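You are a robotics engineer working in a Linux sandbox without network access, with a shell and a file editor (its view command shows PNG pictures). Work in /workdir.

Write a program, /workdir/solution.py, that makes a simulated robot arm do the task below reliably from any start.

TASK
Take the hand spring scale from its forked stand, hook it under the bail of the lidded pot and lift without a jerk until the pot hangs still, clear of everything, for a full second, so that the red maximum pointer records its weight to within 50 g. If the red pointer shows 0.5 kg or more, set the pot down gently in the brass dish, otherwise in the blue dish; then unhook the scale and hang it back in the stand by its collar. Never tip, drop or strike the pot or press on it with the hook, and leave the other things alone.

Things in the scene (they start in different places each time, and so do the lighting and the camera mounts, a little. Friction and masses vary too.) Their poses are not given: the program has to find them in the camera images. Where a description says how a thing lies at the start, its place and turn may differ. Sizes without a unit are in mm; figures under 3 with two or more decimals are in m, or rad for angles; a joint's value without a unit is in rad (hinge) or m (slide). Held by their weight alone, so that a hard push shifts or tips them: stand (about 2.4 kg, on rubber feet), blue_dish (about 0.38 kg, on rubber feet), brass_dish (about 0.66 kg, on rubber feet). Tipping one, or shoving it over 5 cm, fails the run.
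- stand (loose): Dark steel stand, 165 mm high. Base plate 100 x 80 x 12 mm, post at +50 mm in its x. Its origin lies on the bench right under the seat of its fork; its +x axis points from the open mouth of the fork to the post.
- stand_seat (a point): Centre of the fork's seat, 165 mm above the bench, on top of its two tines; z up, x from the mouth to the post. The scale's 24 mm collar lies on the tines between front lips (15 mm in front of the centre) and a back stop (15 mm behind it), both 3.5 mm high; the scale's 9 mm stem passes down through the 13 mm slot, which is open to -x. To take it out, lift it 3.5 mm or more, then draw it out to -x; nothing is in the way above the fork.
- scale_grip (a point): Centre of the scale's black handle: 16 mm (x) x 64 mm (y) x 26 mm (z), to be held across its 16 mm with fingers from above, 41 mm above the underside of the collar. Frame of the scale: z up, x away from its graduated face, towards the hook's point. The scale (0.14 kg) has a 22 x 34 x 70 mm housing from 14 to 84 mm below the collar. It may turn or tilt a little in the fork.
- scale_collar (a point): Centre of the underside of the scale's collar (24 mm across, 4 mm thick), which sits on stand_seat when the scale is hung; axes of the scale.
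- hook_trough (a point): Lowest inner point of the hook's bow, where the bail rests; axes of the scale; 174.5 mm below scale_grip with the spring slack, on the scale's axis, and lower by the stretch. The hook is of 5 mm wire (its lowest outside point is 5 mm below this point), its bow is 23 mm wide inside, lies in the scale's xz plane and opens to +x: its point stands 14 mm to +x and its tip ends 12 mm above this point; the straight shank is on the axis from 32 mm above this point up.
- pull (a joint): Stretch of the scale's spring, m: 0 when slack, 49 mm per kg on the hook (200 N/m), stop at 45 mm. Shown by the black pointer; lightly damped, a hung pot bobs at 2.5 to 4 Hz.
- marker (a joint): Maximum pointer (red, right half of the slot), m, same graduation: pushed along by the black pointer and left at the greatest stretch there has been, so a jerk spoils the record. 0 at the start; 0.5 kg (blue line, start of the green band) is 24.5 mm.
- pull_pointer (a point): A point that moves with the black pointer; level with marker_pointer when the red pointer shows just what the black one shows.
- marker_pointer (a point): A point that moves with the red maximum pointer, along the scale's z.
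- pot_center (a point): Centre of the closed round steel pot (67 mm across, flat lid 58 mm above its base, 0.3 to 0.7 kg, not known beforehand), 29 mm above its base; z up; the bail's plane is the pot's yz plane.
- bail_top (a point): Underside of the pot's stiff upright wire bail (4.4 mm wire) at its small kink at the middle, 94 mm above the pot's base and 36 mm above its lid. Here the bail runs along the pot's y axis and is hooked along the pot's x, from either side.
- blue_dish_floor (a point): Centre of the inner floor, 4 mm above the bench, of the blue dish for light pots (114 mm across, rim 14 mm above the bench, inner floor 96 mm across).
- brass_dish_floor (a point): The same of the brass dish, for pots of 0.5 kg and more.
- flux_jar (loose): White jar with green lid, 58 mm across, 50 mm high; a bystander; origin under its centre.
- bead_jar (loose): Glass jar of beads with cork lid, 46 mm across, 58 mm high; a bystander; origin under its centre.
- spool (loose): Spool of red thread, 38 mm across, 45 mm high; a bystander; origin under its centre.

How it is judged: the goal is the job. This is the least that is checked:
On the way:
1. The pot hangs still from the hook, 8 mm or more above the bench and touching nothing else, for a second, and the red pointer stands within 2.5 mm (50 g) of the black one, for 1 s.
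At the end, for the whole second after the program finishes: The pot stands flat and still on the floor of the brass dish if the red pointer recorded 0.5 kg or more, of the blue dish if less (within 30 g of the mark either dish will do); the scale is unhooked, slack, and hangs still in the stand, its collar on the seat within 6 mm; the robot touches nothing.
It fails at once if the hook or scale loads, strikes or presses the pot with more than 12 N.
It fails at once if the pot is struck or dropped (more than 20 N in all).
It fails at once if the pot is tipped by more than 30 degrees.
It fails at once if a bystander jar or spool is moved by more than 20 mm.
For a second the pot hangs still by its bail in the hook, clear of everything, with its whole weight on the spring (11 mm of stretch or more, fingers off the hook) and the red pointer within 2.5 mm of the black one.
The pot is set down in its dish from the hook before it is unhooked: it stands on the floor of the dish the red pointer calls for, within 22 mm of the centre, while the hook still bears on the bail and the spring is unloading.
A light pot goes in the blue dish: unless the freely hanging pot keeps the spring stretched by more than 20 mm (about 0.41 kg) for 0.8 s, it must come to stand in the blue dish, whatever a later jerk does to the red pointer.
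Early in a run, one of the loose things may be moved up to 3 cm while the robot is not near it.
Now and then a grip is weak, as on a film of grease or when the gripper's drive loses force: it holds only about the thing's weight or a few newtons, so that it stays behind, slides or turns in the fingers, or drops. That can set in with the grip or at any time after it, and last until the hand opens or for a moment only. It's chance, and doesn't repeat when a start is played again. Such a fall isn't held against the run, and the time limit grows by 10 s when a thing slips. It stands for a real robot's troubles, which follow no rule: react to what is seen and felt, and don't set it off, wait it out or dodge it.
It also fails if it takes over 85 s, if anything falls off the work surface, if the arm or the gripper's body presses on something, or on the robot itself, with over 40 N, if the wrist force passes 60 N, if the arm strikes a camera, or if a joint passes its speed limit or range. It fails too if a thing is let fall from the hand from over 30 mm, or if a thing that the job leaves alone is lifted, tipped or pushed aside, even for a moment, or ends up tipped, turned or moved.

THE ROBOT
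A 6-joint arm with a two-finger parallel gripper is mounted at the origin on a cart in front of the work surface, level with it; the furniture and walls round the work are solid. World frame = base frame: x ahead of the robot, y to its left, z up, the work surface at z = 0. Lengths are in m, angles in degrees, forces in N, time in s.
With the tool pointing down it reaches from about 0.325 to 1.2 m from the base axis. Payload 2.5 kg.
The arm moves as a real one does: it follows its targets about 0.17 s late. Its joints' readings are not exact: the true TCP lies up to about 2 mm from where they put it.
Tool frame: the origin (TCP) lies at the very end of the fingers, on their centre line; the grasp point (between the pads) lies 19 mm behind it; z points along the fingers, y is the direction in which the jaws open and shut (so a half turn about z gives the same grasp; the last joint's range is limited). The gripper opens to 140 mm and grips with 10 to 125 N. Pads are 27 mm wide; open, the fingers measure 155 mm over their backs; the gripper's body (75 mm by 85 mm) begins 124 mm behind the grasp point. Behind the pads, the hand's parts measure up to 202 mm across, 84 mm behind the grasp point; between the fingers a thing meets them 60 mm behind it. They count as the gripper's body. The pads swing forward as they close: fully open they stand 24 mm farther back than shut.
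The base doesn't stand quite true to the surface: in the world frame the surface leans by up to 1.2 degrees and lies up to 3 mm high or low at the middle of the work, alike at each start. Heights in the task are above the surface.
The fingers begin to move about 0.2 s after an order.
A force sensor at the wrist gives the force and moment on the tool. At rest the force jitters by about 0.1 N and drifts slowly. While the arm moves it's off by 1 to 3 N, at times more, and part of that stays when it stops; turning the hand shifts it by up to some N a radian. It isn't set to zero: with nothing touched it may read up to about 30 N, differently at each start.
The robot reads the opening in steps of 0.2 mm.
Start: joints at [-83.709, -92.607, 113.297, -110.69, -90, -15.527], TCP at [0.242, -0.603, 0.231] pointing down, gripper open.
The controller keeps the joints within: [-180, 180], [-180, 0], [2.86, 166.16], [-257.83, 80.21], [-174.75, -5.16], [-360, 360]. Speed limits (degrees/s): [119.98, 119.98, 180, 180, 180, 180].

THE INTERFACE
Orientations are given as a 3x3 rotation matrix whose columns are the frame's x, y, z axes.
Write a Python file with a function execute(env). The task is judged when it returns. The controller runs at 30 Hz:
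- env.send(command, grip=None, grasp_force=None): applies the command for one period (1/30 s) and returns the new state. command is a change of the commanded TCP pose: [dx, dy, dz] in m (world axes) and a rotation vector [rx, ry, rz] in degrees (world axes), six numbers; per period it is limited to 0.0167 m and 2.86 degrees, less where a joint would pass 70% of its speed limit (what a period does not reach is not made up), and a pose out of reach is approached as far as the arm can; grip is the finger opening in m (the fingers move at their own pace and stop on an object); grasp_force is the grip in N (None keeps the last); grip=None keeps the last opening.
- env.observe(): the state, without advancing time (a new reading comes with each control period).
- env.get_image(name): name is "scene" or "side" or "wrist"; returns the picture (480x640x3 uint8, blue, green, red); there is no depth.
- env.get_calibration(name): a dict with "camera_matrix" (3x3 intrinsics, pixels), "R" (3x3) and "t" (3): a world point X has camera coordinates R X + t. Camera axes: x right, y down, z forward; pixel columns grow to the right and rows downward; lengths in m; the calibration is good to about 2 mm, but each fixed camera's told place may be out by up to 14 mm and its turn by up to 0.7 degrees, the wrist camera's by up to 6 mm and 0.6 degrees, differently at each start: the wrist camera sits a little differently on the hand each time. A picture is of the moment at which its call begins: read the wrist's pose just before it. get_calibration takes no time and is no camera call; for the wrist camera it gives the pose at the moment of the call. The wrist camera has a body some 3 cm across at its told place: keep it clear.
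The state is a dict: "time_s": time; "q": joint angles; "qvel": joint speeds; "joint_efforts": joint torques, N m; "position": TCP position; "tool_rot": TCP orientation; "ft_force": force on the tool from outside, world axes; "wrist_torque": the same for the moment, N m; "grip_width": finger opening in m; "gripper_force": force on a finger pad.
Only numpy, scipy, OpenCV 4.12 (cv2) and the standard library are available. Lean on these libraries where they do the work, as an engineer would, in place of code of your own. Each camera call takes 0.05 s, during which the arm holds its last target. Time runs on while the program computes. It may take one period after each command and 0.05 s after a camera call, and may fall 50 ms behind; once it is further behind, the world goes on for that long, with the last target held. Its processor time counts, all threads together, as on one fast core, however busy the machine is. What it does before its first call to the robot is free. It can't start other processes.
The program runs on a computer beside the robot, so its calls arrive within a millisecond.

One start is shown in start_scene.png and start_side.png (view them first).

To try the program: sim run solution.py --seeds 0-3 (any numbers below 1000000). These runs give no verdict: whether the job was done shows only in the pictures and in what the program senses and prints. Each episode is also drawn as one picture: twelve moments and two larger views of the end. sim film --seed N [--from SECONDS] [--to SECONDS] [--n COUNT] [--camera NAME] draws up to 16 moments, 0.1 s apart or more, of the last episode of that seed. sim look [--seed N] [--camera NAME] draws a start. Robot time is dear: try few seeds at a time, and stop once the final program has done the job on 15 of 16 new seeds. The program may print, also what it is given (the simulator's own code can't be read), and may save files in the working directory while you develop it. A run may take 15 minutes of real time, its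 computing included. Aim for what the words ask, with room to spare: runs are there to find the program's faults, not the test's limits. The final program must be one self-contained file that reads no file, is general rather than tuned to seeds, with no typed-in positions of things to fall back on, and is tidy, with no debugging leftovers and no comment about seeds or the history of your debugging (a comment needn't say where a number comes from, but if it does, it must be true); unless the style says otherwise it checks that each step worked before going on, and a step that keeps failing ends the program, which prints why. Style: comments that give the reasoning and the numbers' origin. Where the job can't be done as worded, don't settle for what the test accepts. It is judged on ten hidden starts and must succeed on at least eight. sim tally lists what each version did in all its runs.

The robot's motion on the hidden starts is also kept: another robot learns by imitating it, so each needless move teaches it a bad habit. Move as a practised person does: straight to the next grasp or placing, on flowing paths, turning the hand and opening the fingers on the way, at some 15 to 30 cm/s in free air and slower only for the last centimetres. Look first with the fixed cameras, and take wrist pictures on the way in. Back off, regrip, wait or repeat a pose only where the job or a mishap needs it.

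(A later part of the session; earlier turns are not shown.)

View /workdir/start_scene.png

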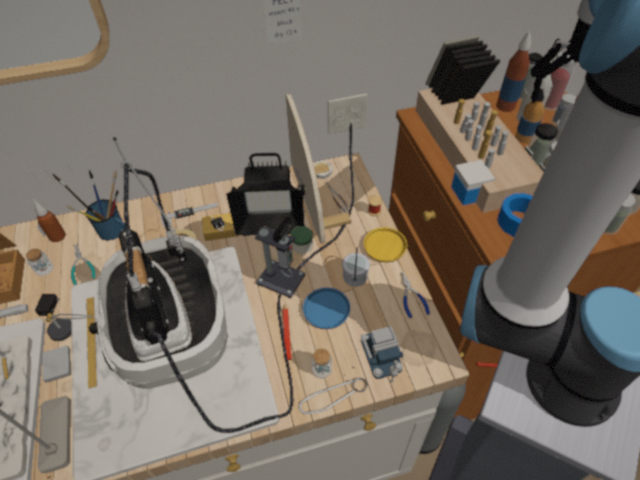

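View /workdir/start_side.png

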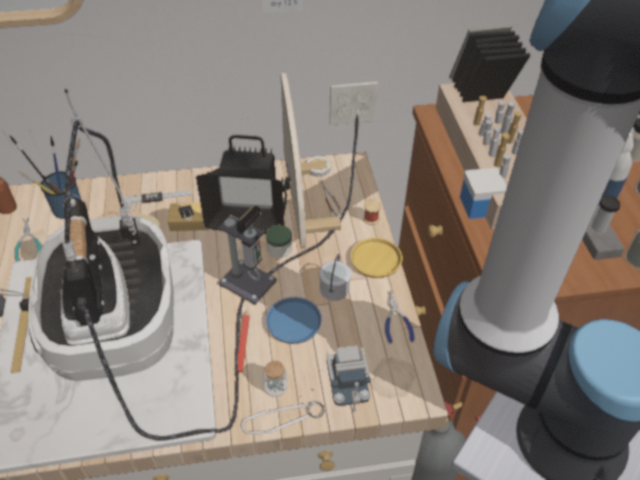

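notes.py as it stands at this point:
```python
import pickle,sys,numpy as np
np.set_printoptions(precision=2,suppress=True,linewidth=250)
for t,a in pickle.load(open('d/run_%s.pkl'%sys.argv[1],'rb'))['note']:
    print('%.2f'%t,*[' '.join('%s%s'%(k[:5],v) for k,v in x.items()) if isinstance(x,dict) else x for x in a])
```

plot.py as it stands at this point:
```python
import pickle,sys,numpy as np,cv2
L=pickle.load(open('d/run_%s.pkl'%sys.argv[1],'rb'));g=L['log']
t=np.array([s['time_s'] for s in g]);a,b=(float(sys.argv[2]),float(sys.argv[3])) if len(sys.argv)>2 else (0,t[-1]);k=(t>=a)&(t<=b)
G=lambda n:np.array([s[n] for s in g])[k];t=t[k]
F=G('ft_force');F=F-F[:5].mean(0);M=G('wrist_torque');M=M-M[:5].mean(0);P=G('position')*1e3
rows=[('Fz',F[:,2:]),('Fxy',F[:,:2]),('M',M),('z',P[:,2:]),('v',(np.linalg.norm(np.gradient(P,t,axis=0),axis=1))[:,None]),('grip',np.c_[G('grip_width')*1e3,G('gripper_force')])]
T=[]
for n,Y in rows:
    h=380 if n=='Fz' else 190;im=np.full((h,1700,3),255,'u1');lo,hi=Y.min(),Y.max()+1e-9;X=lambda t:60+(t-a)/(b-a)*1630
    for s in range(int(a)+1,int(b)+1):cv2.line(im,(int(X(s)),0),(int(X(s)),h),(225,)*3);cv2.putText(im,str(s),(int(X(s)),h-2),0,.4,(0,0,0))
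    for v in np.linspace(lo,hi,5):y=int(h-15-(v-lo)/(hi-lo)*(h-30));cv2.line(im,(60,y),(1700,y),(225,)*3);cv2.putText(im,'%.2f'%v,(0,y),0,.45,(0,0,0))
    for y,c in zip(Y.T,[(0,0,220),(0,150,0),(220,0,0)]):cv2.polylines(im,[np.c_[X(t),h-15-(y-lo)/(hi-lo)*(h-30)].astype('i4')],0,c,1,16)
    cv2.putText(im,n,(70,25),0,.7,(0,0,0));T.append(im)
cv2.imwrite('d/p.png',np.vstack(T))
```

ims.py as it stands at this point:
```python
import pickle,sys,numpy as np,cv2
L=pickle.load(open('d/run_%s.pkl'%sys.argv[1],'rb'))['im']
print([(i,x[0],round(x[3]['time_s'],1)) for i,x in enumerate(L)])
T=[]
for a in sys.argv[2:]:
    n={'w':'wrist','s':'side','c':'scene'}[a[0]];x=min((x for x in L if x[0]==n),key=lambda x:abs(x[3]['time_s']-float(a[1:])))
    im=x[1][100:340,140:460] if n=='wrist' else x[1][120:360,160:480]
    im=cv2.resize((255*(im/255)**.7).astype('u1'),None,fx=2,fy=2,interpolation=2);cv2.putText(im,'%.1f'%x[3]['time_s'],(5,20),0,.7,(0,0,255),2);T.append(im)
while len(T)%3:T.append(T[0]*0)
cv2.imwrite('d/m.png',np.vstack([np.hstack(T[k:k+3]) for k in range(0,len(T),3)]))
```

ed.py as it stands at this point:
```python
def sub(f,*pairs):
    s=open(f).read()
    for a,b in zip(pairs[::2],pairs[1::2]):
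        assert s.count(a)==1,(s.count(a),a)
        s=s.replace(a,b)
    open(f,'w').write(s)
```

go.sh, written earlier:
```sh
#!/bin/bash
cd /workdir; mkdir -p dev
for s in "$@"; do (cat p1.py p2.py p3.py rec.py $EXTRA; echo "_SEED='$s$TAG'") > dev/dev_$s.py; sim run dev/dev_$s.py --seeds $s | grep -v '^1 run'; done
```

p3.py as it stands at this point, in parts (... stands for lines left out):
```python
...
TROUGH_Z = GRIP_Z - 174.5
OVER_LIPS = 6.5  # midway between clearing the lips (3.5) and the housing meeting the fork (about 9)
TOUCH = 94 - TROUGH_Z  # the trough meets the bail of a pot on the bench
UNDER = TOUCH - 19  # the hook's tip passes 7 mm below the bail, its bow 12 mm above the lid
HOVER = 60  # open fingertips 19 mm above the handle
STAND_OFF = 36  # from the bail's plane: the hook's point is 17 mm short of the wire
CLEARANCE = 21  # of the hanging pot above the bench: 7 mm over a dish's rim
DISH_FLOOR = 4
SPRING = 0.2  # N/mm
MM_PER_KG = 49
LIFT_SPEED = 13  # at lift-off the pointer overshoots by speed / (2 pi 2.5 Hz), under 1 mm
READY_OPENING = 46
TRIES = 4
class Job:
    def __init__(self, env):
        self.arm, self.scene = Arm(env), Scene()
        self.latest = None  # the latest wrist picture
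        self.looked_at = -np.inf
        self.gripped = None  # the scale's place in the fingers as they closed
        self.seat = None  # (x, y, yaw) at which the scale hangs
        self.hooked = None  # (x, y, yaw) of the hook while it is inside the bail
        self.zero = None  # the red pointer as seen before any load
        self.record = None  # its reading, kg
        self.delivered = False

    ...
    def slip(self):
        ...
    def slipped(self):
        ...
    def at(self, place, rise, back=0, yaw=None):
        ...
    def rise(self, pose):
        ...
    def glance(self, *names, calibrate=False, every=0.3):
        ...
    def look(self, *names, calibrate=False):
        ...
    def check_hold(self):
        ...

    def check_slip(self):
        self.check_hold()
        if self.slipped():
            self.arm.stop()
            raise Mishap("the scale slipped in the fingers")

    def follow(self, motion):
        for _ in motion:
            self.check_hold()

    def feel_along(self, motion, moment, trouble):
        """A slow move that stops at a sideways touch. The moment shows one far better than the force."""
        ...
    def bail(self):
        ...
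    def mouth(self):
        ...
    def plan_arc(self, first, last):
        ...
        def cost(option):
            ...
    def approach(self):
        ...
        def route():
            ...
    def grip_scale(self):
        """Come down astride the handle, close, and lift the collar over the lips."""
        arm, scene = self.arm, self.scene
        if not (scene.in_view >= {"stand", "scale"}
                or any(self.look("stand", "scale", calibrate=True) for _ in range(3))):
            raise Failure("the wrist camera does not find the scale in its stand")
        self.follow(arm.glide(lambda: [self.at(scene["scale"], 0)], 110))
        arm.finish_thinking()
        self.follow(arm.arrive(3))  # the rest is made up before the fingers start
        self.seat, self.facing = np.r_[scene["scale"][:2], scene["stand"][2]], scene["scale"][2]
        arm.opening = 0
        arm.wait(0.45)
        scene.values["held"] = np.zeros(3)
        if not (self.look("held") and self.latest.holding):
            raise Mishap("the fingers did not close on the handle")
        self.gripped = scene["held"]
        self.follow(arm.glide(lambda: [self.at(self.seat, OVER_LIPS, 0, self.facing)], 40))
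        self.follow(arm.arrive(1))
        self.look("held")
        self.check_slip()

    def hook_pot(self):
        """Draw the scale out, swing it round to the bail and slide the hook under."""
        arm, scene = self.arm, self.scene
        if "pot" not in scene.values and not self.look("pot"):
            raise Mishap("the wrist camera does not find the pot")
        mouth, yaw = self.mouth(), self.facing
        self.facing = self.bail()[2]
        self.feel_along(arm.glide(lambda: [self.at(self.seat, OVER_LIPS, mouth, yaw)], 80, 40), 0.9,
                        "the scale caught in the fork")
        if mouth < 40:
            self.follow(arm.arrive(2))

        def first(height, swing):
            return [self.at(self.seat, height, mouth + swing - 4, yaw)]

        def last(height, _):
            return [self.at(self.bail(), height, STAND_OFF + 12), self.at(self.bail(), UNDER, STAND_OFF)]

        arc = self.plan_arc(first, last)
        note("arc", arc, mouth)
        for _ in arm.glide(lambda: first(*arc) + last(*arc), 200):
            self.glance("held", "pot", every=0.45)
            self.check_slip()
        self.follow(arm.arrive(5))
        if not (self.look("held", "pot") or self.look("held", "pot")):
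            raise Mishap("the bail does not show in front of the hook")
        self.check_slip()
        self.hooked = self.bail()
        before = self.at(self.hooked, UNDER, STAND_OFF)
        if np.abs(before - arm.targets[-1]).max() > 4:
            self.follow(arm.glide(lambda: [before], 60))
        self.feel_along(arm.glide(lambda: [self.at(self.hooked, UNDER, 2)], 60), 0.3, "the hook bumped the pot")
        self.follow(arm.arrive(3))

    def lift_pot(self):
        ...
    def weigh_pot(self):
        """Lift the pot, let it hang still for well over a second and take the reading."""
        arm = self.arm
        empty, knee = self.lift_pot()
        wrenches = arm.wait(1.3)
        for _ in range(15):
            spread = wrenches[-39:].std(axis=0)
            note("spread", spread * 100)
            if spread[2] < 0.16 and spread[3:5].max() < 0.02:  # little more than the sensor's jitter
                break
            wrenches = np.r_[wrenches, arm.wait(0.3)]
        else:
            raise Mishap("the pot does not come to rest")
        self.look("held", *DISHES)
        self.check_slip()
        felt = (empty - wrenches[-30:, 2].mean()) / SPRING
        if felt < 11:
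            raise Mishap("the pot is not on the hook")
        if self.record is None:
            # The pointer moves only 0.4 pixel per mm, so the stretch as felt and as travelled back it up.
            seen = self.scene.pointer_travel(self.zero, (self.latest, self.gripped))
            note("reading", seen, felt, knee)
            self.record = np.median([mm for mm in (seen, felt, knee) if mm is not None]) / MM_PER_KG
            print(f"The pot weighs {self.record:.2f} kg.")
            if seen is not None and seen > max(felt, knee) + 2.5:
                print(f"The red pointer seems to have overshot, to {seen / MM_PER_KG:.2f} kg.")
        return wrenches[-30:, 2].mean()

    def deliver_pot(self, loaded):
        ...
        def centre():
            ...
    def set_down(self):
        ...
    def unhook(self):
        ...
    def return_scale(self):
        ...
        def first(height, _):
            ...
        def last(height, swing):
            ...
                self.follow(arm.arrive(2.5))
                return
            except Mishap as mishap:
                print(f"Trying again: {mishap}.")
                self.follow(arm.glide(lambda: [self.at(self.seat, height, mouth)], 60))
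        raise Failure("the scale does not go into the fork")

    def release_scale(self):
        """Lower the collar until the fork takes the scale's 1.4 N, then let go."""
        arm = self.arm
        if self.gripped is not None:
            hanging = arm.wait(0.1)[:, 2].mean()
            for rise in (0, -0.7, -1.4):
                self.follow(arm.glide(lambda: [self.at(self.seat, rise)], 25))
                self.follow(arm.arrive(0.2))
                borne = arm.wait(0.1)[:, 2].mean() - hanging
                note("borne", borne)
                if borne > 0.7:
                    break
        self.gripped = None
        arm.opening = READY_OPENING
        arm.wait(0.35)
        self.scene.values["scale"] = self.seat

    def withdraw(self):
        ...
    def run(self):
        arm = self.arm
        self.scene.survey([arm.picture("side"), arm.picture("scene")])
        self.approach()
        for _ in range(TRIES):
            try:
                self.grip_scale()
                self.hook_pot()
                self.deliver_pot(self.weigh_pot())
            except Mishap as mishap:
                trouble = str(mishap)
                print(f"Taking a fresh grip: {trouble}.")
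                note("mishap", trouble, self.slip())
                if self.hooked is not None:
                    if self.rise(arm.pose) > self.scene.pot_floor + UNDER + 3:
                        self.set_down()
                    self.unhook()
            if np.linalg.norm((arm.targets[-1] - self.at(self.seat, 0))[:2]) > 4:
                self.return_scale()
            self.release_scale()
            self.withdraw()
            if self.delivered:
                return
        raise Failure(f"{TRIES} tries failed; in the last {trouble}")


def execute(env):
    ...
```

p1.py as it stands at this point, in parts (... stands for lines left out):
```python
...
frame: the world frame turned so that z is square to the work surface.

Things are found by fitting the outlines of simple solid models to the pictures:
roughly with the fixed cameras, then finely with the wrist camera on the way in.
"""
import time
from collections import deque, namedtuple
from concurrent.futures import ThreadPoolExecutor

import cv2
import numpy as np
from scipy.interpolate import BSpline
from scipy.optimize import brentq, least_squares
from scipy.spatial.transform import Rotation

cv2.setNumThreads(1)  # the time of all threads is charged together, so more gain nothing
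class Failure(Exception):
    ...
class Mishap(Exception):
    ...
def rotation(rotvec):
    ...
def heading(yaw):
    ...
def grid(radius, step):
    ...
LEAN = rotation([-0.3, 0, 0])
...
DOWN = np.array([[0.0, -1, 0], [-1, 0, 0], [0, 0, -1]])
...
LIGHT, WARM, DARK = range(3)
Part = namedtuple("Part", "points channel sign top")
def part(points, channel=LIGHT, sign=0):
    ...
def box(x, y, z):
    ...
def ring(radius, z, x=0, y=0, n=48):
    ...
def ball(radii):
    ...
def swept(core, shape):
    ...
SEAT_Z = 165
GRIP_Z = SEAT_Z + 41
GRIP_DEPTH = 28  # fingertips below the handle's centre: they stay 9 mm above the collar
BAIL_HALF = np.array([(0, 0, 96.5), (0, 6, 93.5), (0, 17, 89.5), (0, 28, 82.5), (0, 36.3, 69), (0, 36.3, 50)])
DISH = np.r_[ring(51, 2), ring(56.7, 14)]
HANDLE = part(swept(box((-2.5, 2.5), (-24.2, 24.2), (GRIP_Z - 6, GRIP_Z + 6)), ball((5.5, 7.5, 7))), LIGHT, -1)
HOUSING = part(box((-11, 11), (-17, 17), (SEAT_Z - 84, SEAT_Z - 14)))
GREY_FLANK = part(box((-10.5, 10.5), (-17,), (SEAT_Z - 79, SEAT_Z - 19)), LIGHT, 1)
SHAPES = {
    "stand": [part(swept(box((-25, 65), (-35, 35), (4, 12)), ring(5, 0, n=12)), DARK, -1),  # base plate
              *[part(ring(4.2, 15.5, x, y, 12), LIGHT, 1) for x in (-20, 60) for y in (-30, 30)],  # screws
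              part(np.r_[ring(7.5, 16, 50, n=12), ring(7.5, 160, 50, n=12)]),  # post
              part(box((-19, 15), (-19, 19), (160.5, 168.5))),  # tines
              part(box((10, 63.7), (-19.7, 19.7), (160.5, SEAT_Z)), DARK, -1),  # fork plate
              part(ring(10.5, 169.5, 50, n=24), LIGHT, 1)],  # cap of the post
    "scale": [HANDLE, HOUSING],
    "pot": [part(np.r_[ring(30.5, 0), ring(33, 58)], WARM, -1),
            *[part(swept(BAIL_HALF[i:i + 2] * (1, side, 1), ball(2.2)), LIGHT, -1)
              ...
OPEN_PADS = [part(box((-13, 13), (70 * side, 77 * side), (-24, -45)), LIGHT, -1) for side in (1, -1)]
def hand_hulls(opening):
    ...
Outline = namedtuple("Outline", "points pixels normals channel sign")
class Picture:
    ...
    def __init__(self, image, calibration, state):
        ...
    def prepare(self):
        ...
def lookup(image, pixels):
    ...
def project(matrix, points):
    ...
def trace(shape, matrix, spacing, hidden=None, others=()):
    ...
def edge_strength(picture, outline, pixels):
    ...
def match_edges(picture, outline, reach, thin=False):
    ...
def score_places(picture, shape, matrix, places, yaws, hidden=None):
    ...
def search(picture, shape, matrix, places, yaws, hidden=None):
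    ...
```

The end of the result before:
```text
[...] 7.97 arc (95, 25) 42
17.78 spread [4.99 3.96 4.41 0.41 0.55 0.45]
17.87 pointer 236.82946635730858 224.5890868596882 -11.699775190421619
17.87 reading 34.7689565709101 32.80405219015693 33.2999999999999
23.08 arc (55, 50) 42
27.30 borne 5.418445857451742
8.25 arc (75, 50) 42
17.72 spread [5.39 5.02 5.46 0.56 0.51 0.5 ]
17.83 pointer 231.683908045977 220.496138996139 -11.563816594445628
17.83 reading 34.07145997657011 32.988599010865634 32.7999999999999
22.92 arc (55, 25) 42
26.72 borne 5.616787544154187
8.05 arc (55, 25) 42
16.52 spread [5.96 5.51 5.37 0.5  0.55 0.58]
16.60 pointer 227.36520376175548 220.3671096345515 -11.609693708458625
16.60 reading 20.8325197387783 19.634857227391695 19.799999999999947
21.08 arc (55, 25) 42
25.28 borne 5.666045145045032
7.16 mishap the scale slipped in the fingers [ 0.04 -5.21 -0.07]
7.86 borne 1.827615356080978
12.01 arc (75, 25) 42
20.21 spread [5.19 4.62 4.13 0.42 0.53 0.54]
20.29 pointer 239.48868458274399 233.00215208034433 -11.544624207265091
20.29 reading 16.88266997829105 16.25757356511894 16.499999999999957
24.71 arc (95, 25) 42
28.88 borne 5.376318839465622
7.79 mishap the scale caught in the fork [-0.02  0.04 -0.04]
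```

```bash
cd /workdir; python3 notes.py 7 | awk '$1>5'; python3 plot.py 7 6 8.6; python3 ims.py 7 w5.3 w6.7 w7.4; cat > dump.py <<'E'
import pickle,sys,numpy as np
np.set_printoptions(precision=2,suppress=True,linewidth=200)
g=[s for s in pickle.load(open('d/run_%s.pkl'%sys.argv[1],'rb'))['log'] if float(sys.argv[2])<s['time_s']<float(sys.argv[3])]
for s in g[::int(sys.argv[4]) if len(sys.argv)>4 else 1]:print('%.2f'%s['time_s'],s['position']*1e3,s['ft_force']-g[0]['ft_force'],s['wrist_torque']-g[0]['wrist_torque'],round(s['grip_width']*1e3,1),round(s['gripper_force'],1))
E
python3 dump.py 7 6.4 8.6; python3 dump.py 6 6.2 8 3
```

View /workdir/pics/film_28_7.png

```text
5.01 fit blue dish 1.0 [ 517.24 -143.61    0.  ]
5.01 fit brass dish 0 None
5.01 fit stand 0.88 [706.56  49.24 -12.69]
5.01 fit scale 0.69 [706.76  49.47  -9.13]
5.09 fit pot 0.79 [536.52  -2.46  77.68]
5.12 scene [696.74  36.95 273.64] camer[ 3.56  0.66  2.8   0.44 -0.15  0.44 -0.92] bench[-2.99] blue [ 517.63 -143.32    0.  ] brass[535.  157.5   0. ] stand[706.63  49.18 -12.66] scale[706.67  49.49  -9.11] pot[536.26  -2.39  77.67] held[0. 0. 0.]
6.59 shares [1. 1. 1.] [-0.43 -0.74 -0.07]
7.28 shares [1.   1.   0.89] [-0.45 -0.7  -0.11]
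7.79 mishap the scale caught in the fork [-0.02  0.04 -0.04]
[(0, 'side', 0.0), (1, 'scene', 0.1), (2, 'wrist', 3.6), (3, 'wrist', 4.0), (4, 'wrist', 4.3), (5, 'wrist', 4.7), (6, 'wrist', 5.0), (7, 'wrist', 6.6), (8, 'wrist', 7.3)]
6.42 [706.66  50.44 174.84] [0. 0. 0.] [0. 0. 0.] 23.6 0.0
6.46 [706.64  50.43 174.78] [-0.67  0.03  6.25] [-0.03 -0.03 -0.  ] 15.6 11.2
6.49 [706.9   50.4  175.08] [-0.17  0.31  1.83] [0.04 0.1  0.  ] 13.7 77.9
6.53 [706.86  50.41 175.02] [-0.32  0.16  3.09] [ 0.04  0.12 -0.  ] 13.7 77.9
6.56 [706.89  50.42 175.08] [-0.3   0.15  3.2 ] [ 0.03  0.13 -0.  ] 13.7 77.9
6.59 [706.89  50.4  175.08] [-0.39  0.09  3.15] [0.03 0.14 0.01] 13.7 77.9
6.67 [706.89  50.38 175.05] [-0.34  0.07  3.33] [0.03 0.15 0.  ] 13.7 77.9
6.71 [706.9   50.39 175.08] [-0.35  0.23  3.32] [0.04 0.15 0.  ] 13.7 77.9
6.74 [706.88  50.39 175.06] [-0.38 -0.02  3.23] [ 0.03  0.15 -0.  ] 13.7 77.9
6.78 [706.88  50.38 175.06] [-0.47  0.06  3.26] [0.04 0.16 0.  ] 13.7 77.9
6.81 [706.88  50.39 175.07] [-0.47  0.05  3.22] [ 0.03  0.14 -0.  ] 13.7 77.9
6.84 [706.88  50.4  175.07] [-0.2   0.05  2.83] [0.03 0.09 0.01] 13.7 77.9
6.88 [706.86  50.36 175.06] [ 0.23 -0.05  1.9 ] [ 0.01 -0.04  0.  ] 13.7 77.9
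6.91 [706.82  50.41 175.15] [ 0.43 -0.03  0.15] [-0.01 -0.13  0.  ] 13.7 77.8
6.94 [706.7   50.44 175.17] [-0.09 -0.3  -1.39] [0. 0. 0.] 13.7 77.8
6.97 [706.56  50.43 175.32] [-0.27 -0.19 -1.27] [0.02 0.03 0.  ] 13.7 77.8
7.01 [706.51  50.46 175.66] [-0.   -0.07 -1.73] [0.01 0.   0.01] 13.7 77.8
7.04 [706.5   50.46 176.23] [-0.28  0.15 -1.41] [-0.   -0.    0.01] 13.7 77.8
7.08 [706.51  50.49 176.9 ] [-0.1  -0.08 -1.45] [0. 0. 0.] 13.7 77.8
7.11 [706.55  50.49 177.66] [ 0.09  0.08 -1.41] [0.   0.01 0.  ] 13.7 77.8
7.14 [706.54  50.5  178.37] [-0.09 -0.23 -1.22] [-0.01 -0.    0.  ] 13.7 77.8
7.17 [706.58  50.46 179.08] [ 0.06 -0.01 -1.08] [ 0.    0.01 -0.  ] 13.7 77.8
7.21 [706.61  50.47 179.64] [-0.04 -0.32 -1.23] [-0.01 -0.   -0.  ] 13.7 77.8
7.24 [706.61  50.45 180.08] [ 0.02 -0.02 -1.02] [-0.01  0.   -0.  ] 13.7 77.8
7.28 [706.63  50.47 180.43] [ 0.3   0.02 -1.04] [ 0.   -0.01  0.01] 13.7 77.8
7.36 [706.61  50.46 180.86] [ 0.23  0.07 -1.47] [ 0.01  0.   -0.01] 13.5 78.4
7.39 [706.59  50.48 180.94] [ 0.1  -0.   -1.52] [0.   0.02 0.01] 13.5 78.4
7.42 [706.56  50.47 180.99] [ 0.04 -0.07 -1.32] [ 0.01 -0.    0.  ] 15.3 24.0
7.46 [706.6   50.45 181.06] [ 0.04  0.05 -1.4 ] [0.   0.02 0.01] 15.6 13.6
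7.49 [706.56  50.51 181.08] [ 0.24  0.03 -1.18] [ 0.   -0.01 -0.01] 15.6 11.6
7.53 [706.52  50.49 181.09] [ 0.11  0.03 -1.01] [-0.   -0.02 -0.  ] 15.6 10.7
7.56 [706.45  50.49 181.09] [ 0.56 -0.08 -0.73] [-0.03 -0.11  0.  ] 15.6 10.0
7.59 [706.25  50.58 181.13] [ 0.46 -0.03 -0.84] [-0.02 -0.07  0.01] 15.6 10.0
7.62 [705.89  50.64 181.16] [ 0.81  0.18 -1.07] [-0.02 -0.1  -0.  ] 15.6 10.0
7.66 [705.32  50.79 181.18] [ 0.85  0.23 -1.13] [-0.03 -0.12  0.01] 15.6 10.0
7.69 [704.43  50.94 181.11] [ 0.83  0.48 -1.27] [-0.03 -0.12  0.  ] 15.6 10.0
7.72 [703.3   51.19 181.16] [ 1.   -0.28 -1.48] [-0.03 -0.13  0.01] 15.6 10.0
7.76 [701.82  51.53 181.11] [ 0.78 -0.07 -1.31] [-0.03 -0.13  0.  ] 15.6 10.0
7.79 [700.26  51.86 181.22] [ 6.14 -0.96 -0.97] [-0.32 -2.05  0.03] 15.6 11.1
7.83 [698.76  52.24 181.53] [10.32 -1.76 -1.24] [-0.6  -3.47  0.04] 13.1 79.7
7.86 [697.35  52.56 181.77] [ 2.72 -0.28  0.77] [-0.3  -1.57  0.02] 13.1 78.3
7.89 [697.48  52.56 181.75] [ 3.88 -0.6  -0.09] [-0.38 -1.86  0.03] 13.1 78.2
7.92 [699.02  52.2  181.8 ] [ 6.29 -1.27 -1.65] [-0.53 -2.5   0.03] 13.1 78.0
7.96 [700.59  51.83 181.71] [ 0.14 -0.17 -0.72] [0.02 0.04 0.01] 13.1 78.3
7.99 [701.78  51.59 181.54] [-1.4  -0.01  6.08] [ 0.12  0.6  -0.01] 13.1 78.9
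8.03 [702.89  51.32 181.55] [-0.87 -0.19  5.16] [ 0.1   0.52 -0.01] 13.1 78.9
8.06 [703.76  51.16 181.58] [-1.66  0.36  5.91] [ 0.13  0.63 -0.01] 13.1 78.9
8.09 [704.39  51.04 181.51] [-1.82  0.37  6.93] [ 0.15  0.78 -0.  ] 13.1 79.1
8.12 [704.88  50.91 181.46] [-2.61  0.74  9.42] [ 0.18  1.01 -0.01] 13.1 79.3
8.16 [705.29  50.85 181.42] [-3.48  0.75 12.48] [ 0.24  1.33 -0.01] 13.1 79.7
8.19 [705.67  50.77 181.29] [-4.58  1.   17.01] [ 0.31  1.73 -0.01] 13.1 80.2
8.22 [706.09  50.7  181.2 ] [-5.24  1.3  22.55] [ 0.37  2.2  -0.01] 13.1 80.8
8.26 [706.55  50.65 181.06] [-6.99  1.1  28.95] [ 0.49  2.72 -0.01] 13.1 81.4
8.29 [707.01  50.5  180.92] [-8.31  1.36 34.85] [ 0.59  3.25 -0.01] 13.1 82.1
8.32 [707.52  50.44 180.85] [-10.03   2.13  40.89] [ 0.68  3.75 -0.01] 13.1 82.8
8.36 [707.99  50.38 180.72] [-10.79   2.21  46.51] [ 0.77  4.21 -0.01] 13.1 83.4
8.39 [708.45  50.27 180.61] [-12.62   2.97  51.66] [ 0.85  4.62 -0.01] 13.1 83.9
8.43 [708.86  50.22 180.55] [-13.46   3.3   56.06] [ 0.91  4.91 -0.01] 13.1 84.3
8.46 [709.21  50.13 180.5 ] [-13.76   3.27  58.98] [ 0.96  5.14 -0.02] 13.1 84.6
6.22 [650.97  36.05 174.26] [0. 0. 0.] [0. 0. 0.] 32.1 0.0
6.33 [651.21  35.98 174.48] [-0.31  0.5   2.14] [0.08 0.17 0.  ] 13.7 77.8
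6.42 [651.21  36.01 174.44] [-0.53  0.18  3.33] [0.01 0.19 0.  ] 13.7 77.8
6.58 [651.12  36.01 174.33] [-0.02  0.01 -1.46] [-0.    0.02  0.01] 15.3 24.1
6.67 [651.04  36.03 174.24] [ 0.34  0.03 -0.53] [-0.02 -0.09  0.  ] 15.8 10.5
6.78 [650.87  36.07 174.66] [ 0.32  0.15 -1.2 ] [ 0.01 -0.02  0.01] 15.8 10.2
6.88 [650.86  36.08 176.33] [ 0.17 -0.19 -1.09] [0.   0.   0.01] 15.8 9.8
6.97 [650.94  36.07 178.52] [-0.11 -0.07 -0.46] [-0.01  0.03  0.01] 15.8 9.3
7.08 [650.96  36.07 179.86] [-0.39  0.07 -0.75] [-0.02  0.04  0.01] 15.8 8.9
7.22 [650.95  36.08 180.43] [-0.01 -0.02 -0.88] [ 0.01 -0.03  0.01] 15.8 8.8
7.33 [651.01  36.09 180.4 ] [-0.55  0.03  0.71] [-0.01  0.16  0.  ] 15.6 10.0
7.42 [651.04  36.09 180.37] [-0.65  0.06  1.1 ] [-0.04  0.21  0.01] 15.6 10.0
7.53 [651.08  36.05 180.18] [-0.49 -0.25  0.94] [-0.04  0.15  0.  ] 15.6 10.1
7.62 [651.06  36.03 179.81] [-0.24 -0.13  0.94] [-0.04  0.12 -0.  ] 15.6 10.2
7.72 [651.06  36.04 179.56] [-0.23 -0.07  1.13] [-0.04  0.1  -0.  ] 15.6 10.3
7.83 [651.03  36.03 179.45] [-0.24 -0.12  1.12] [-0.03  0.11 -0.01] 15.6 10.3
7.92 [651.05  36.03 179.44] [-0.13 -0.1   1.05] [-0.03  0.11 -0.  ] 15.6 10.3
```

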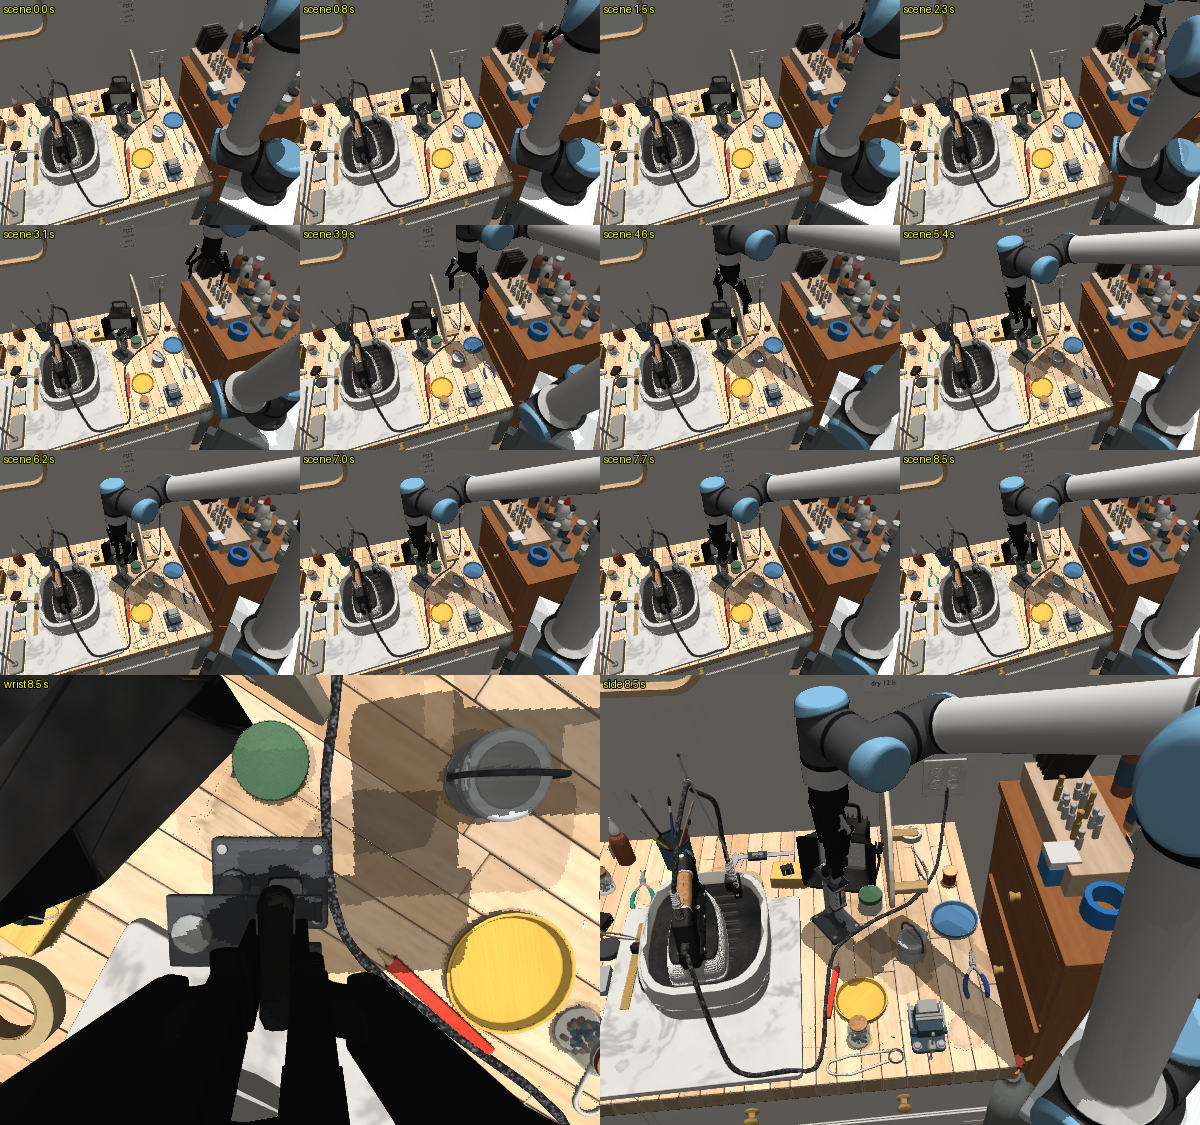

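```bash
cd /workdir; python3 - <<'E'
from ed import sub
s=open('p3.py').read();a=s.index('    def release_scale');b=s.index('        self.gripped = None\n        arm.opening = READY')
open('p3.py','w').write(s[:a]+'''    def release_scale(self):
        """Lower the collar until the fork takes the scale's 1.4 N, then let go."""
        arm = self.arm
        if self.gripped is not None:
            hanging = arm.wrench[2]
            for _ in chain(arm.glide(lambda: [self.at(self.seat, -1.5)], 18), arm.arrive(0.3)):
                if arm.wrench[2] > hanging + 1.8:
                    arm.stop()
                    break
            note("borne", arm.wrench[2] - hanging, self.rise(arm.pose))
'''+s[b:])
sub('p1.py','import ThreadPoolExecutor\n','import ThreadPoolExecutor\nfrom itertools import chain\n')
sub('p3.py','''    def follow(self''','''    def check_grip(self):
        self.check_slip()
        if self.arm.state["gripper_force"] < GRIP_FORCE / 2:
            self.arm.stop()
            raise Mishap("the grip has gone weak")

    def gripping(self, motion):
        """The same motion, broken off if the grip weakens."""
        for left in motion:
            self.check_grip()
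            yield left

    def follow(self''',
'''        self.follow(arm.glide(lambda: [self.at(self.seat, OVER_LIPS, 0, self.facing)], 40))
        self.follow(arm.arrive(1))
        self.look("held")
        self.check_slip()''','''        lift = arm.glide(lambda: [self.at(self.seat, OVER_LIPS, 0, self.facing)], 40)
        self.follow(self.gripping(chain(lift, arm.arrive(1.5))))
        self.look("held")
        self.check_grip()''',
'''        self.feel_along(arm.glide(lambda: [self.at(self.seat, OVER_LIPS, mouth, yaw)], 80, 40), 0.9,
                        "the scale caught in the fork")''','''        draw = arm.glide(lambda: [self.at(self.seat, OVER_LIPS, mouth, yaw)], 80, 40)
        self.feel_along(self.gripping(draw), 0.9, "the scale caught in the fork")''',
'''        self.check_slip()
        self.hooked = self.bail()''','''        self.check_grip()
        self.hooked = self.bail()''',
'''            self.check_slip()
        empty''','''            self.check_grip()
        empty''','''            self.check_slip()
            if stretch''','''            self.check_grip()
            if stretch''',
'''                if self.hooked is not None:
''','''                self.look("held")
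                if self.hooked is not None:
''','(seen, felt, knee) if','(seen, felt + 0.5, knee + 0.5) if')
E
cat > sm.py <<'E'
import pickle,sys,numpy as np
for s in sys.argv[1:]:
    L=pickle.load(open('d/run_%s.pkl'%s,'rb'));g=L['log'];ev=[];prev=0;n=0
    for x,c in zip(g,L['cmd']):
        n=n+1 if c[1]==0 else 0
        st=0 if n<15 else 3 if x['grip_width']<.008 else 2 if x['gripper_force']<40 else 1
        if st!=prev:ev.append('%s@%.1f'%(['open','firm','WEAK','LOST'][st],x['time_s']))
        prev=st
    print(s,*ev,*[(a[0],np.round(np.array(a[1:],float),1).tolist()) for t,a in L['note'] if a[0] in('reading','borne')])
E
cat > par.sh <<'E'
#!/bin/bash
cd /workdir; for s in "$@"; do ./go.sh $s | grep -v 'printed:' | sed 's/(forces smoothed.*limit)//'; done; python3 sm.py $(for s in "$@"; do echo $s$TAG; done)
E
chmod +x par.sh; ./par.sh 7 8 9 10 11 12 13 14 15 16
```

```text
seed 7: ran (27.78 s, 0.65 s of it while the program computed)
  peaks : {'wrist_N': 10.36, 'joint_speed': 0.48}
    The pot weighs 0.37 kg.
    Done: the pot is in its dish and the scale hangs in the stand.
seed 7 drawn, picture: /workdir/pics/film_29_7.png
seed 8: ran (26.97 s, 0.61 s of it while the program computed)
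  peaks : {'wrist_N': 10.69, 'joint_speed': 0.32}
    The pot weighs 0.36 kg.
    Done: the pot is in its dish and the scale hangs in the stand.
seed 8 drawn, picture: /workdir/pics/film_30_8.png
seed 9: ran (28.37 s, 0.62 s of it while the program computed)
  peaks : {'wrist_N': 11.47, 'joint_speed': 0.45}
    The pot weighs 0.61 kg.
    Done: the pot is in its dish and the scale hangs in the stand.
seed 9 drawn, picture: /workdir/pics/film_31_9.png
seed 10: ran (28.27 s, 0.63 s of it while the program computed)
  peaks : {'wrist_N': 10.31, 'joint_speed': 0.4}
    The pot weighs 0.66 kg.
    Done: the pot is in its dish and the scale hangs in the stand.
seed 10 drawn, picture: /workdir/pics/film_32_10.png
seed 11: ran (26.49 s, 0.81 s of it while the program computed)
  peaks : {'wrist_N': 10.68, 'joint_speed': 0.33}
    The pot weighs 0.38 kg.
    Done: the pot is in its dish and the scale hangs in the stand.
seed 11 drawn, picture: /workdir/pics/film_33_11.png
seed 12: ran (29.67 s, 0.64 s of it while the program computed)
  peaks : {'wrist_N': 11.05, 'joint_speed': 0.49}
    The pot weighs 0.69 kg.
    Done: the pot is in its dish and the scale hangs in the stand.
seed 12 drawn, picture: /workdir/pics/film_34_12.png
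seed 13: ran (29.61 s, 0.81 s of it while the program computed)
  peaks : {'wrist_N': 10.99, 'joint_speed': 0.46}
    The pot weighs 0.62 kg.
    Done: the pot is in its dish and the scale hangs in the stand.
seed 13 drawn, picture: /workdir/pics/film_35_13.png
seed 14: ran (28.64 s, 0.84 s of it while the program computed)
  peaks : {'wrist_N': 10.38, 'joint_speed': 0.44}
    The pot weighs 0.66 kg.
    Done: the pot is in its dish and the scale hangs in the stand.
seed 14 drawn, picture: /workdir/pics/film_36_14.png
seed 15: ran (33.32 s, 1.41 s of it while the program computed)
  peaks : {'wrist_N': 10.3, 'joint_speed': 0.4}
    Taking a fresh grip: the grip has gone weak.
    The pot weighs 0.67 kg.
    Done: the pot is in its dish and the scale hangs in the stand.
seed 15 drawn, picture: /workdir/pics/film_37_15.png
seed 16: ran (27.23 s, 0.73 s of it while the program computed)
  peaks : {'wrist_N': 10.46, 'joint_speed': 0.47}
    The pot weighs 0.42 kg.
    Done: the pot is in its dish and the scale hangs in the stand.
seed 16 drawn, picture: /workdir/pics/film_38_16.png
7 firm@6.7 open@25.2 ('reading', [17.1, 17.7, 17.7]) ('borne', [10.9, 0.2])
8 firm@6.4 open@24.4 ('reading', [17.8, 17.4, 17.2]) ('borne', [11.2, 0.2])
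9 firm@6.5 open@25.8 ('reading', [30.9, 29.5, 29.6]) ('borne', [10.8, 0.2])
10 firm@6.6 open@25.7 ('reading', [31.5, 31.7, 31.8]) ('borne', [11.1, 0.2])
11 firm@6.8 open@23.9 ('reading', [18.9, 17.5, 18.1]) ('borne', [11.3, 0.2])
12 firm@6.7 open@27.1 ('reading', [34.2, 33.3, 33.2]) ('borne', [11.8, 0.2])
13 firm@6.8 open@27.0 ('reading', [26.6, 30.2, 29.9]) ('borne', [11.2, 0.3])
14 firm@6.9 open@26.1 ('reading', [32.4, 32.2, 31.7]) ('borne', [11.8, 0.2])
15 firm@7.6 WEAK@7.7 open@8.3 firm@11.2 open@30.7 ('borne', [0.6, -1.3]) ('reading', [33.6, 31.8, 32.1]) ('borne', [10.8, 0.2])
16 firm@6.7 open@24.6 ('reading', [21.1, 19.1, 19.9]) ('borne', [10.8, 0.2])
```

```bash
cd /workdir; python3 - <<'E'
from ed import sub
sub('p3.py','''            hanging = arm.wrench[2]
''','''            hanging, lowest = arm.wrench[2], -1.5 if self.slipped() else 0
''','self.at(self.seat, -1.5)], 18), arm.arrive(0.3)','self.at(self.seat, lowest)], 20, 5, 60), arm.arrive(0.2)')
E
cat > inj.sh <<'E'
#!/bin/bash
# seed tag note delay periods opening
cat > /workdir/dev/inj.py <<F
_send=_Env.send;_n=[0]
def _s(s,c,g,f):
    t0=[t for t,a in _L['note'] if a[0]=='$3']
    if t0 and _L['log'][-1]['time_s']>t0[0]+$4 and _n[0]<$5 and g==0:
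        _n[0]+=1;r=s.e.send(c,$6,f);_L['log'].append(r);_L['cmd'].append((c,g,f));return r
    return _send(s,c,g,f)
_Env.send=_s
F
EXTRA=dev/inj.py TAG=$2 ./par.sh $1
E
chmod +x inj.sh; python3 notes.py 15 | head -60 | cut -c1-110 | grep -v 'dish'; python3 notes.py 13 | grep -E 'lift|pointer'; ./inj.sh 8 a arc 0.2 2 0.018;  ./inj.sh 9 b carry 0.0 20 0.018; ./inj.sh 10 c arc 0.2 20 0.018
python3 - <<'E'
import pickle,numpy as np,cv2
T=[]
for s in (13,7,10,16):
    L=pickle.load(open('/workdir/d/run_%d.pkl'%s,'rb'));print([a for t,a in L['note'] if a[0]=='pointer'])
    for k in('lift','pointer'):
        t0=[t for t,a in L['note'] if a[0]==k][0];x=min(L['im'],key=lambda x:abs(x[3]['time_s']-t0))
        T.append(cv2.resize(x[1][190:290,280:360],None,fx=6,fy=6,interpolation=0))
cv2.imwrite('/workdir/d/m.png',np.vstack([np.hstack(T[:4]),np.hstack(T[4:])]))
E
```

View /workdir/d/m.png

```text
0.00 survey camer[ 0.   0.   0.   0.   0.   0.  -0.8] bench[-3.] blue [550.  -22.5   0. ] brass[515.  137.5   
3.81 fit stand 0.72 [702.57 105.47 -30.79]
3.81 fit scale 0 None
3.84 fit pot 0.65 [461.4   24.09 -70.79]
3.84 scene [ 520.52 -152.56  330.81] camer[ 5.9  -1.26  1.1  -0.11  0.02  0.01 -0.85] bench[-4.68] blue [571.3
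4.06 fit stand 0.72 [703.12 105.1  -30.79]
4.06 fit scale 0 None
4.17 fit pot 0.65 [461.48  23.66 -70.72]
4.21 scene [557.38 -92.24 329.32] camer[ 6.05 -0.88  5.04 -0.02  0.29  0.19 -0.87] bench[-7.12] blue [568.05 -
4.49 fit stand 0.64 [699.64 103.42 -31.25]
4.53 fit scale 0.58 [699.24 102.28 -33.86]
4.53 fit pot 0.73 [459.53  23.34 -70.51]
4.62 scene [603.06 -34.32 328.  ] camer[ 6.05  0.28  5.1   0.33  0.31  0.24 -0.88] bench[-6.92] blue [566.9  -
4.83 fit stand 0.62 [697.43 100.67 -31.21]
4.83 fit scale 0.8 [696.25  99.17 -32.78]
4.87 fit pot 0.61 [457.35  20.92 -69.6 ]
4.95 scene [644.5   17.37 324.84] camer[ 5.76  0.86  4.85  0.48  0.36  0.14 -0.86] bench[-6.71] blue [565.97 -
5.09 fit stand 0.82 [694.84  97.32 -30.98]
5.09 fit scale 0.9 [694.78  97.36 -32.75]
5.21 fit pot 0.66 [455.48  18.2  -69.64]
5.33 scene [670.96  57.42 309.46] camer[ 4.94  1.92  4.55  0.77  0.56  0.05 -0.84] bench[-3.27] blue [563.28 -
5.46 fit stand 0.84 [692.62  95.81 -30.69]
5.46 fit scale 0.64 [693.43  95.85 -32.59]
5.54 fit pot 0.77 [454.38  15.96 -69.41]
5.71 scene [684.2   78.88 285.07] camer[ 4.91  2.25  4.57  0.87  0.56  0.03 -0.86] bench[-2.6] blue [562.96 -3
5.83 fit stand 0.78 [692.19  95.2  -30.49]
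5.83 fit scale 0.61 [693.23  95.42 -32.68]
5.95 fit pot 0.19 [466.14 198.75  44.44]
6.12 scene [690.7   90.71 260.04] camer[ 4.94  2.41  4.58  0.91  0.55  0.03 -0.88] bench[-2.24] blue [562.84 -
7.56 shares [1.   1.   0.79] [-0.02 -1.   -0.09]
7.71 mishap the grip has gone weak [0. 0. 0.]
7.71 shares [1.   1.   0.79] [-0.03 -0.75 -0.09]
8.29 borne 0.5610714725788108 -1.2704146082173224
9.53 fit stand 0.71 [692.17  94.76 -30.34]
9.53 fit scale 0.63 [692.74  95.38 -30.77]
11.14 shares [1.   1.   0.96] [ 0.03 -0.79 -0.13]
11.76 shares [1.   1.   0.79] [ 0.09 -0.9  -0.13]
12.44 arc (55, 25) 42
12.47 shares [1.   1.   0.96] [ 0.08 -0.95 -0.13]
12.56 fit pot 0 None
12.93 shares [1.   1.   0.89] [ 0.09 -0.9  -0.06]
13.01 fit pot 0 None
13.38 shares [1.   1.   0.89] [ 0.14 -0.94 -0.07]
13.46 fit pot 0.6 [451.21  16.37  50.91]
13.82 shares [1.   1.   0.93] [ 0.09 -0.57 -0.08]
13.91 fit pot 0.71 [453.42  17.47 -71.24]
10.88 lift
17.27 pointer 234.96082949308754 225.05188679245282 -12.074192756975696
seed 8: ran (35.3 s, 0.73 s of it while the program computed)
  peaks : {'wrist_N': 8.34, 'joint_speed': 0.33}
    Taking a fresh grip: the scale slipped in the fingers.
    The pot weighs 0.37 kg.
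    Done: the pot is in its dish and the scale hangs in the stand.
seed 8 drawn, picture: /workdir/pics/film_39_8.png
8a firm@6.5 WEAK@8.2 firm@8.3 open@11.7 firm@14.4 open@32.7 ('borne', [6.6, 0.1]) ('reading', [14.1, 18.1, 17.8]) ('borne', [4.2, 0.3])
seed 9: ran (40.79 s, 0.86 s of it while the program computed)
  peaks : {'wrist_N': 12.29, 'joint_speed': 0.44}
    Taking a fresh grip: the grip has gone weak.
    Taking a fresh grip: the scale slipped in the fingers.
    The pot weighs 0.62 kg.
    Taking a fresh grip: the scale slipped in the fingers.
    Stopped: the scale has dropped out of the fingers.
seed 9 drawn, picture: /workdir/pics/film_40_9.png
9b firm@6.8 WEAK@7.4 firm@7.5 open@8.0 firm@10.8 open@25.1 firm@27.9 WEAK@38.4 LOST@39.2 ('borne', [7.9, 4.8]) ('borne', [11.5, 0.3]) ('reading', [31.2, 29.5, 29.8])
seed 10: ran (10.77 s, 0.69 s of it while the program computed)
  peaks : {'wrist_N': 3.72, 'joint_speed': 0.26}
    Taking a fresh grip: the scale slipped in the fingers.
    Stopped: the scale has dropped out of the fingers.
seed 10 drawn, picture: /workdir/pics/film_41_10.png
10c firm@6.7 WEAK@8.3 LOST@9.2
[('pointer', np.float64(234.96082949308754), np.float64(225.05188679245282), -12.074192756975696)]
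[('pointer', np.float64(238.2086092715232), np.float64(231.82258064516128), -11.527083233707492)]
[('pointer', np.float64(240.60939357907253), np.float64(229.00602409638554), -11.598335559949517)]
[('pointer', np.float64(243.87668161434976), np.float64(235.6443298969072), -11.592793783451418)]
```

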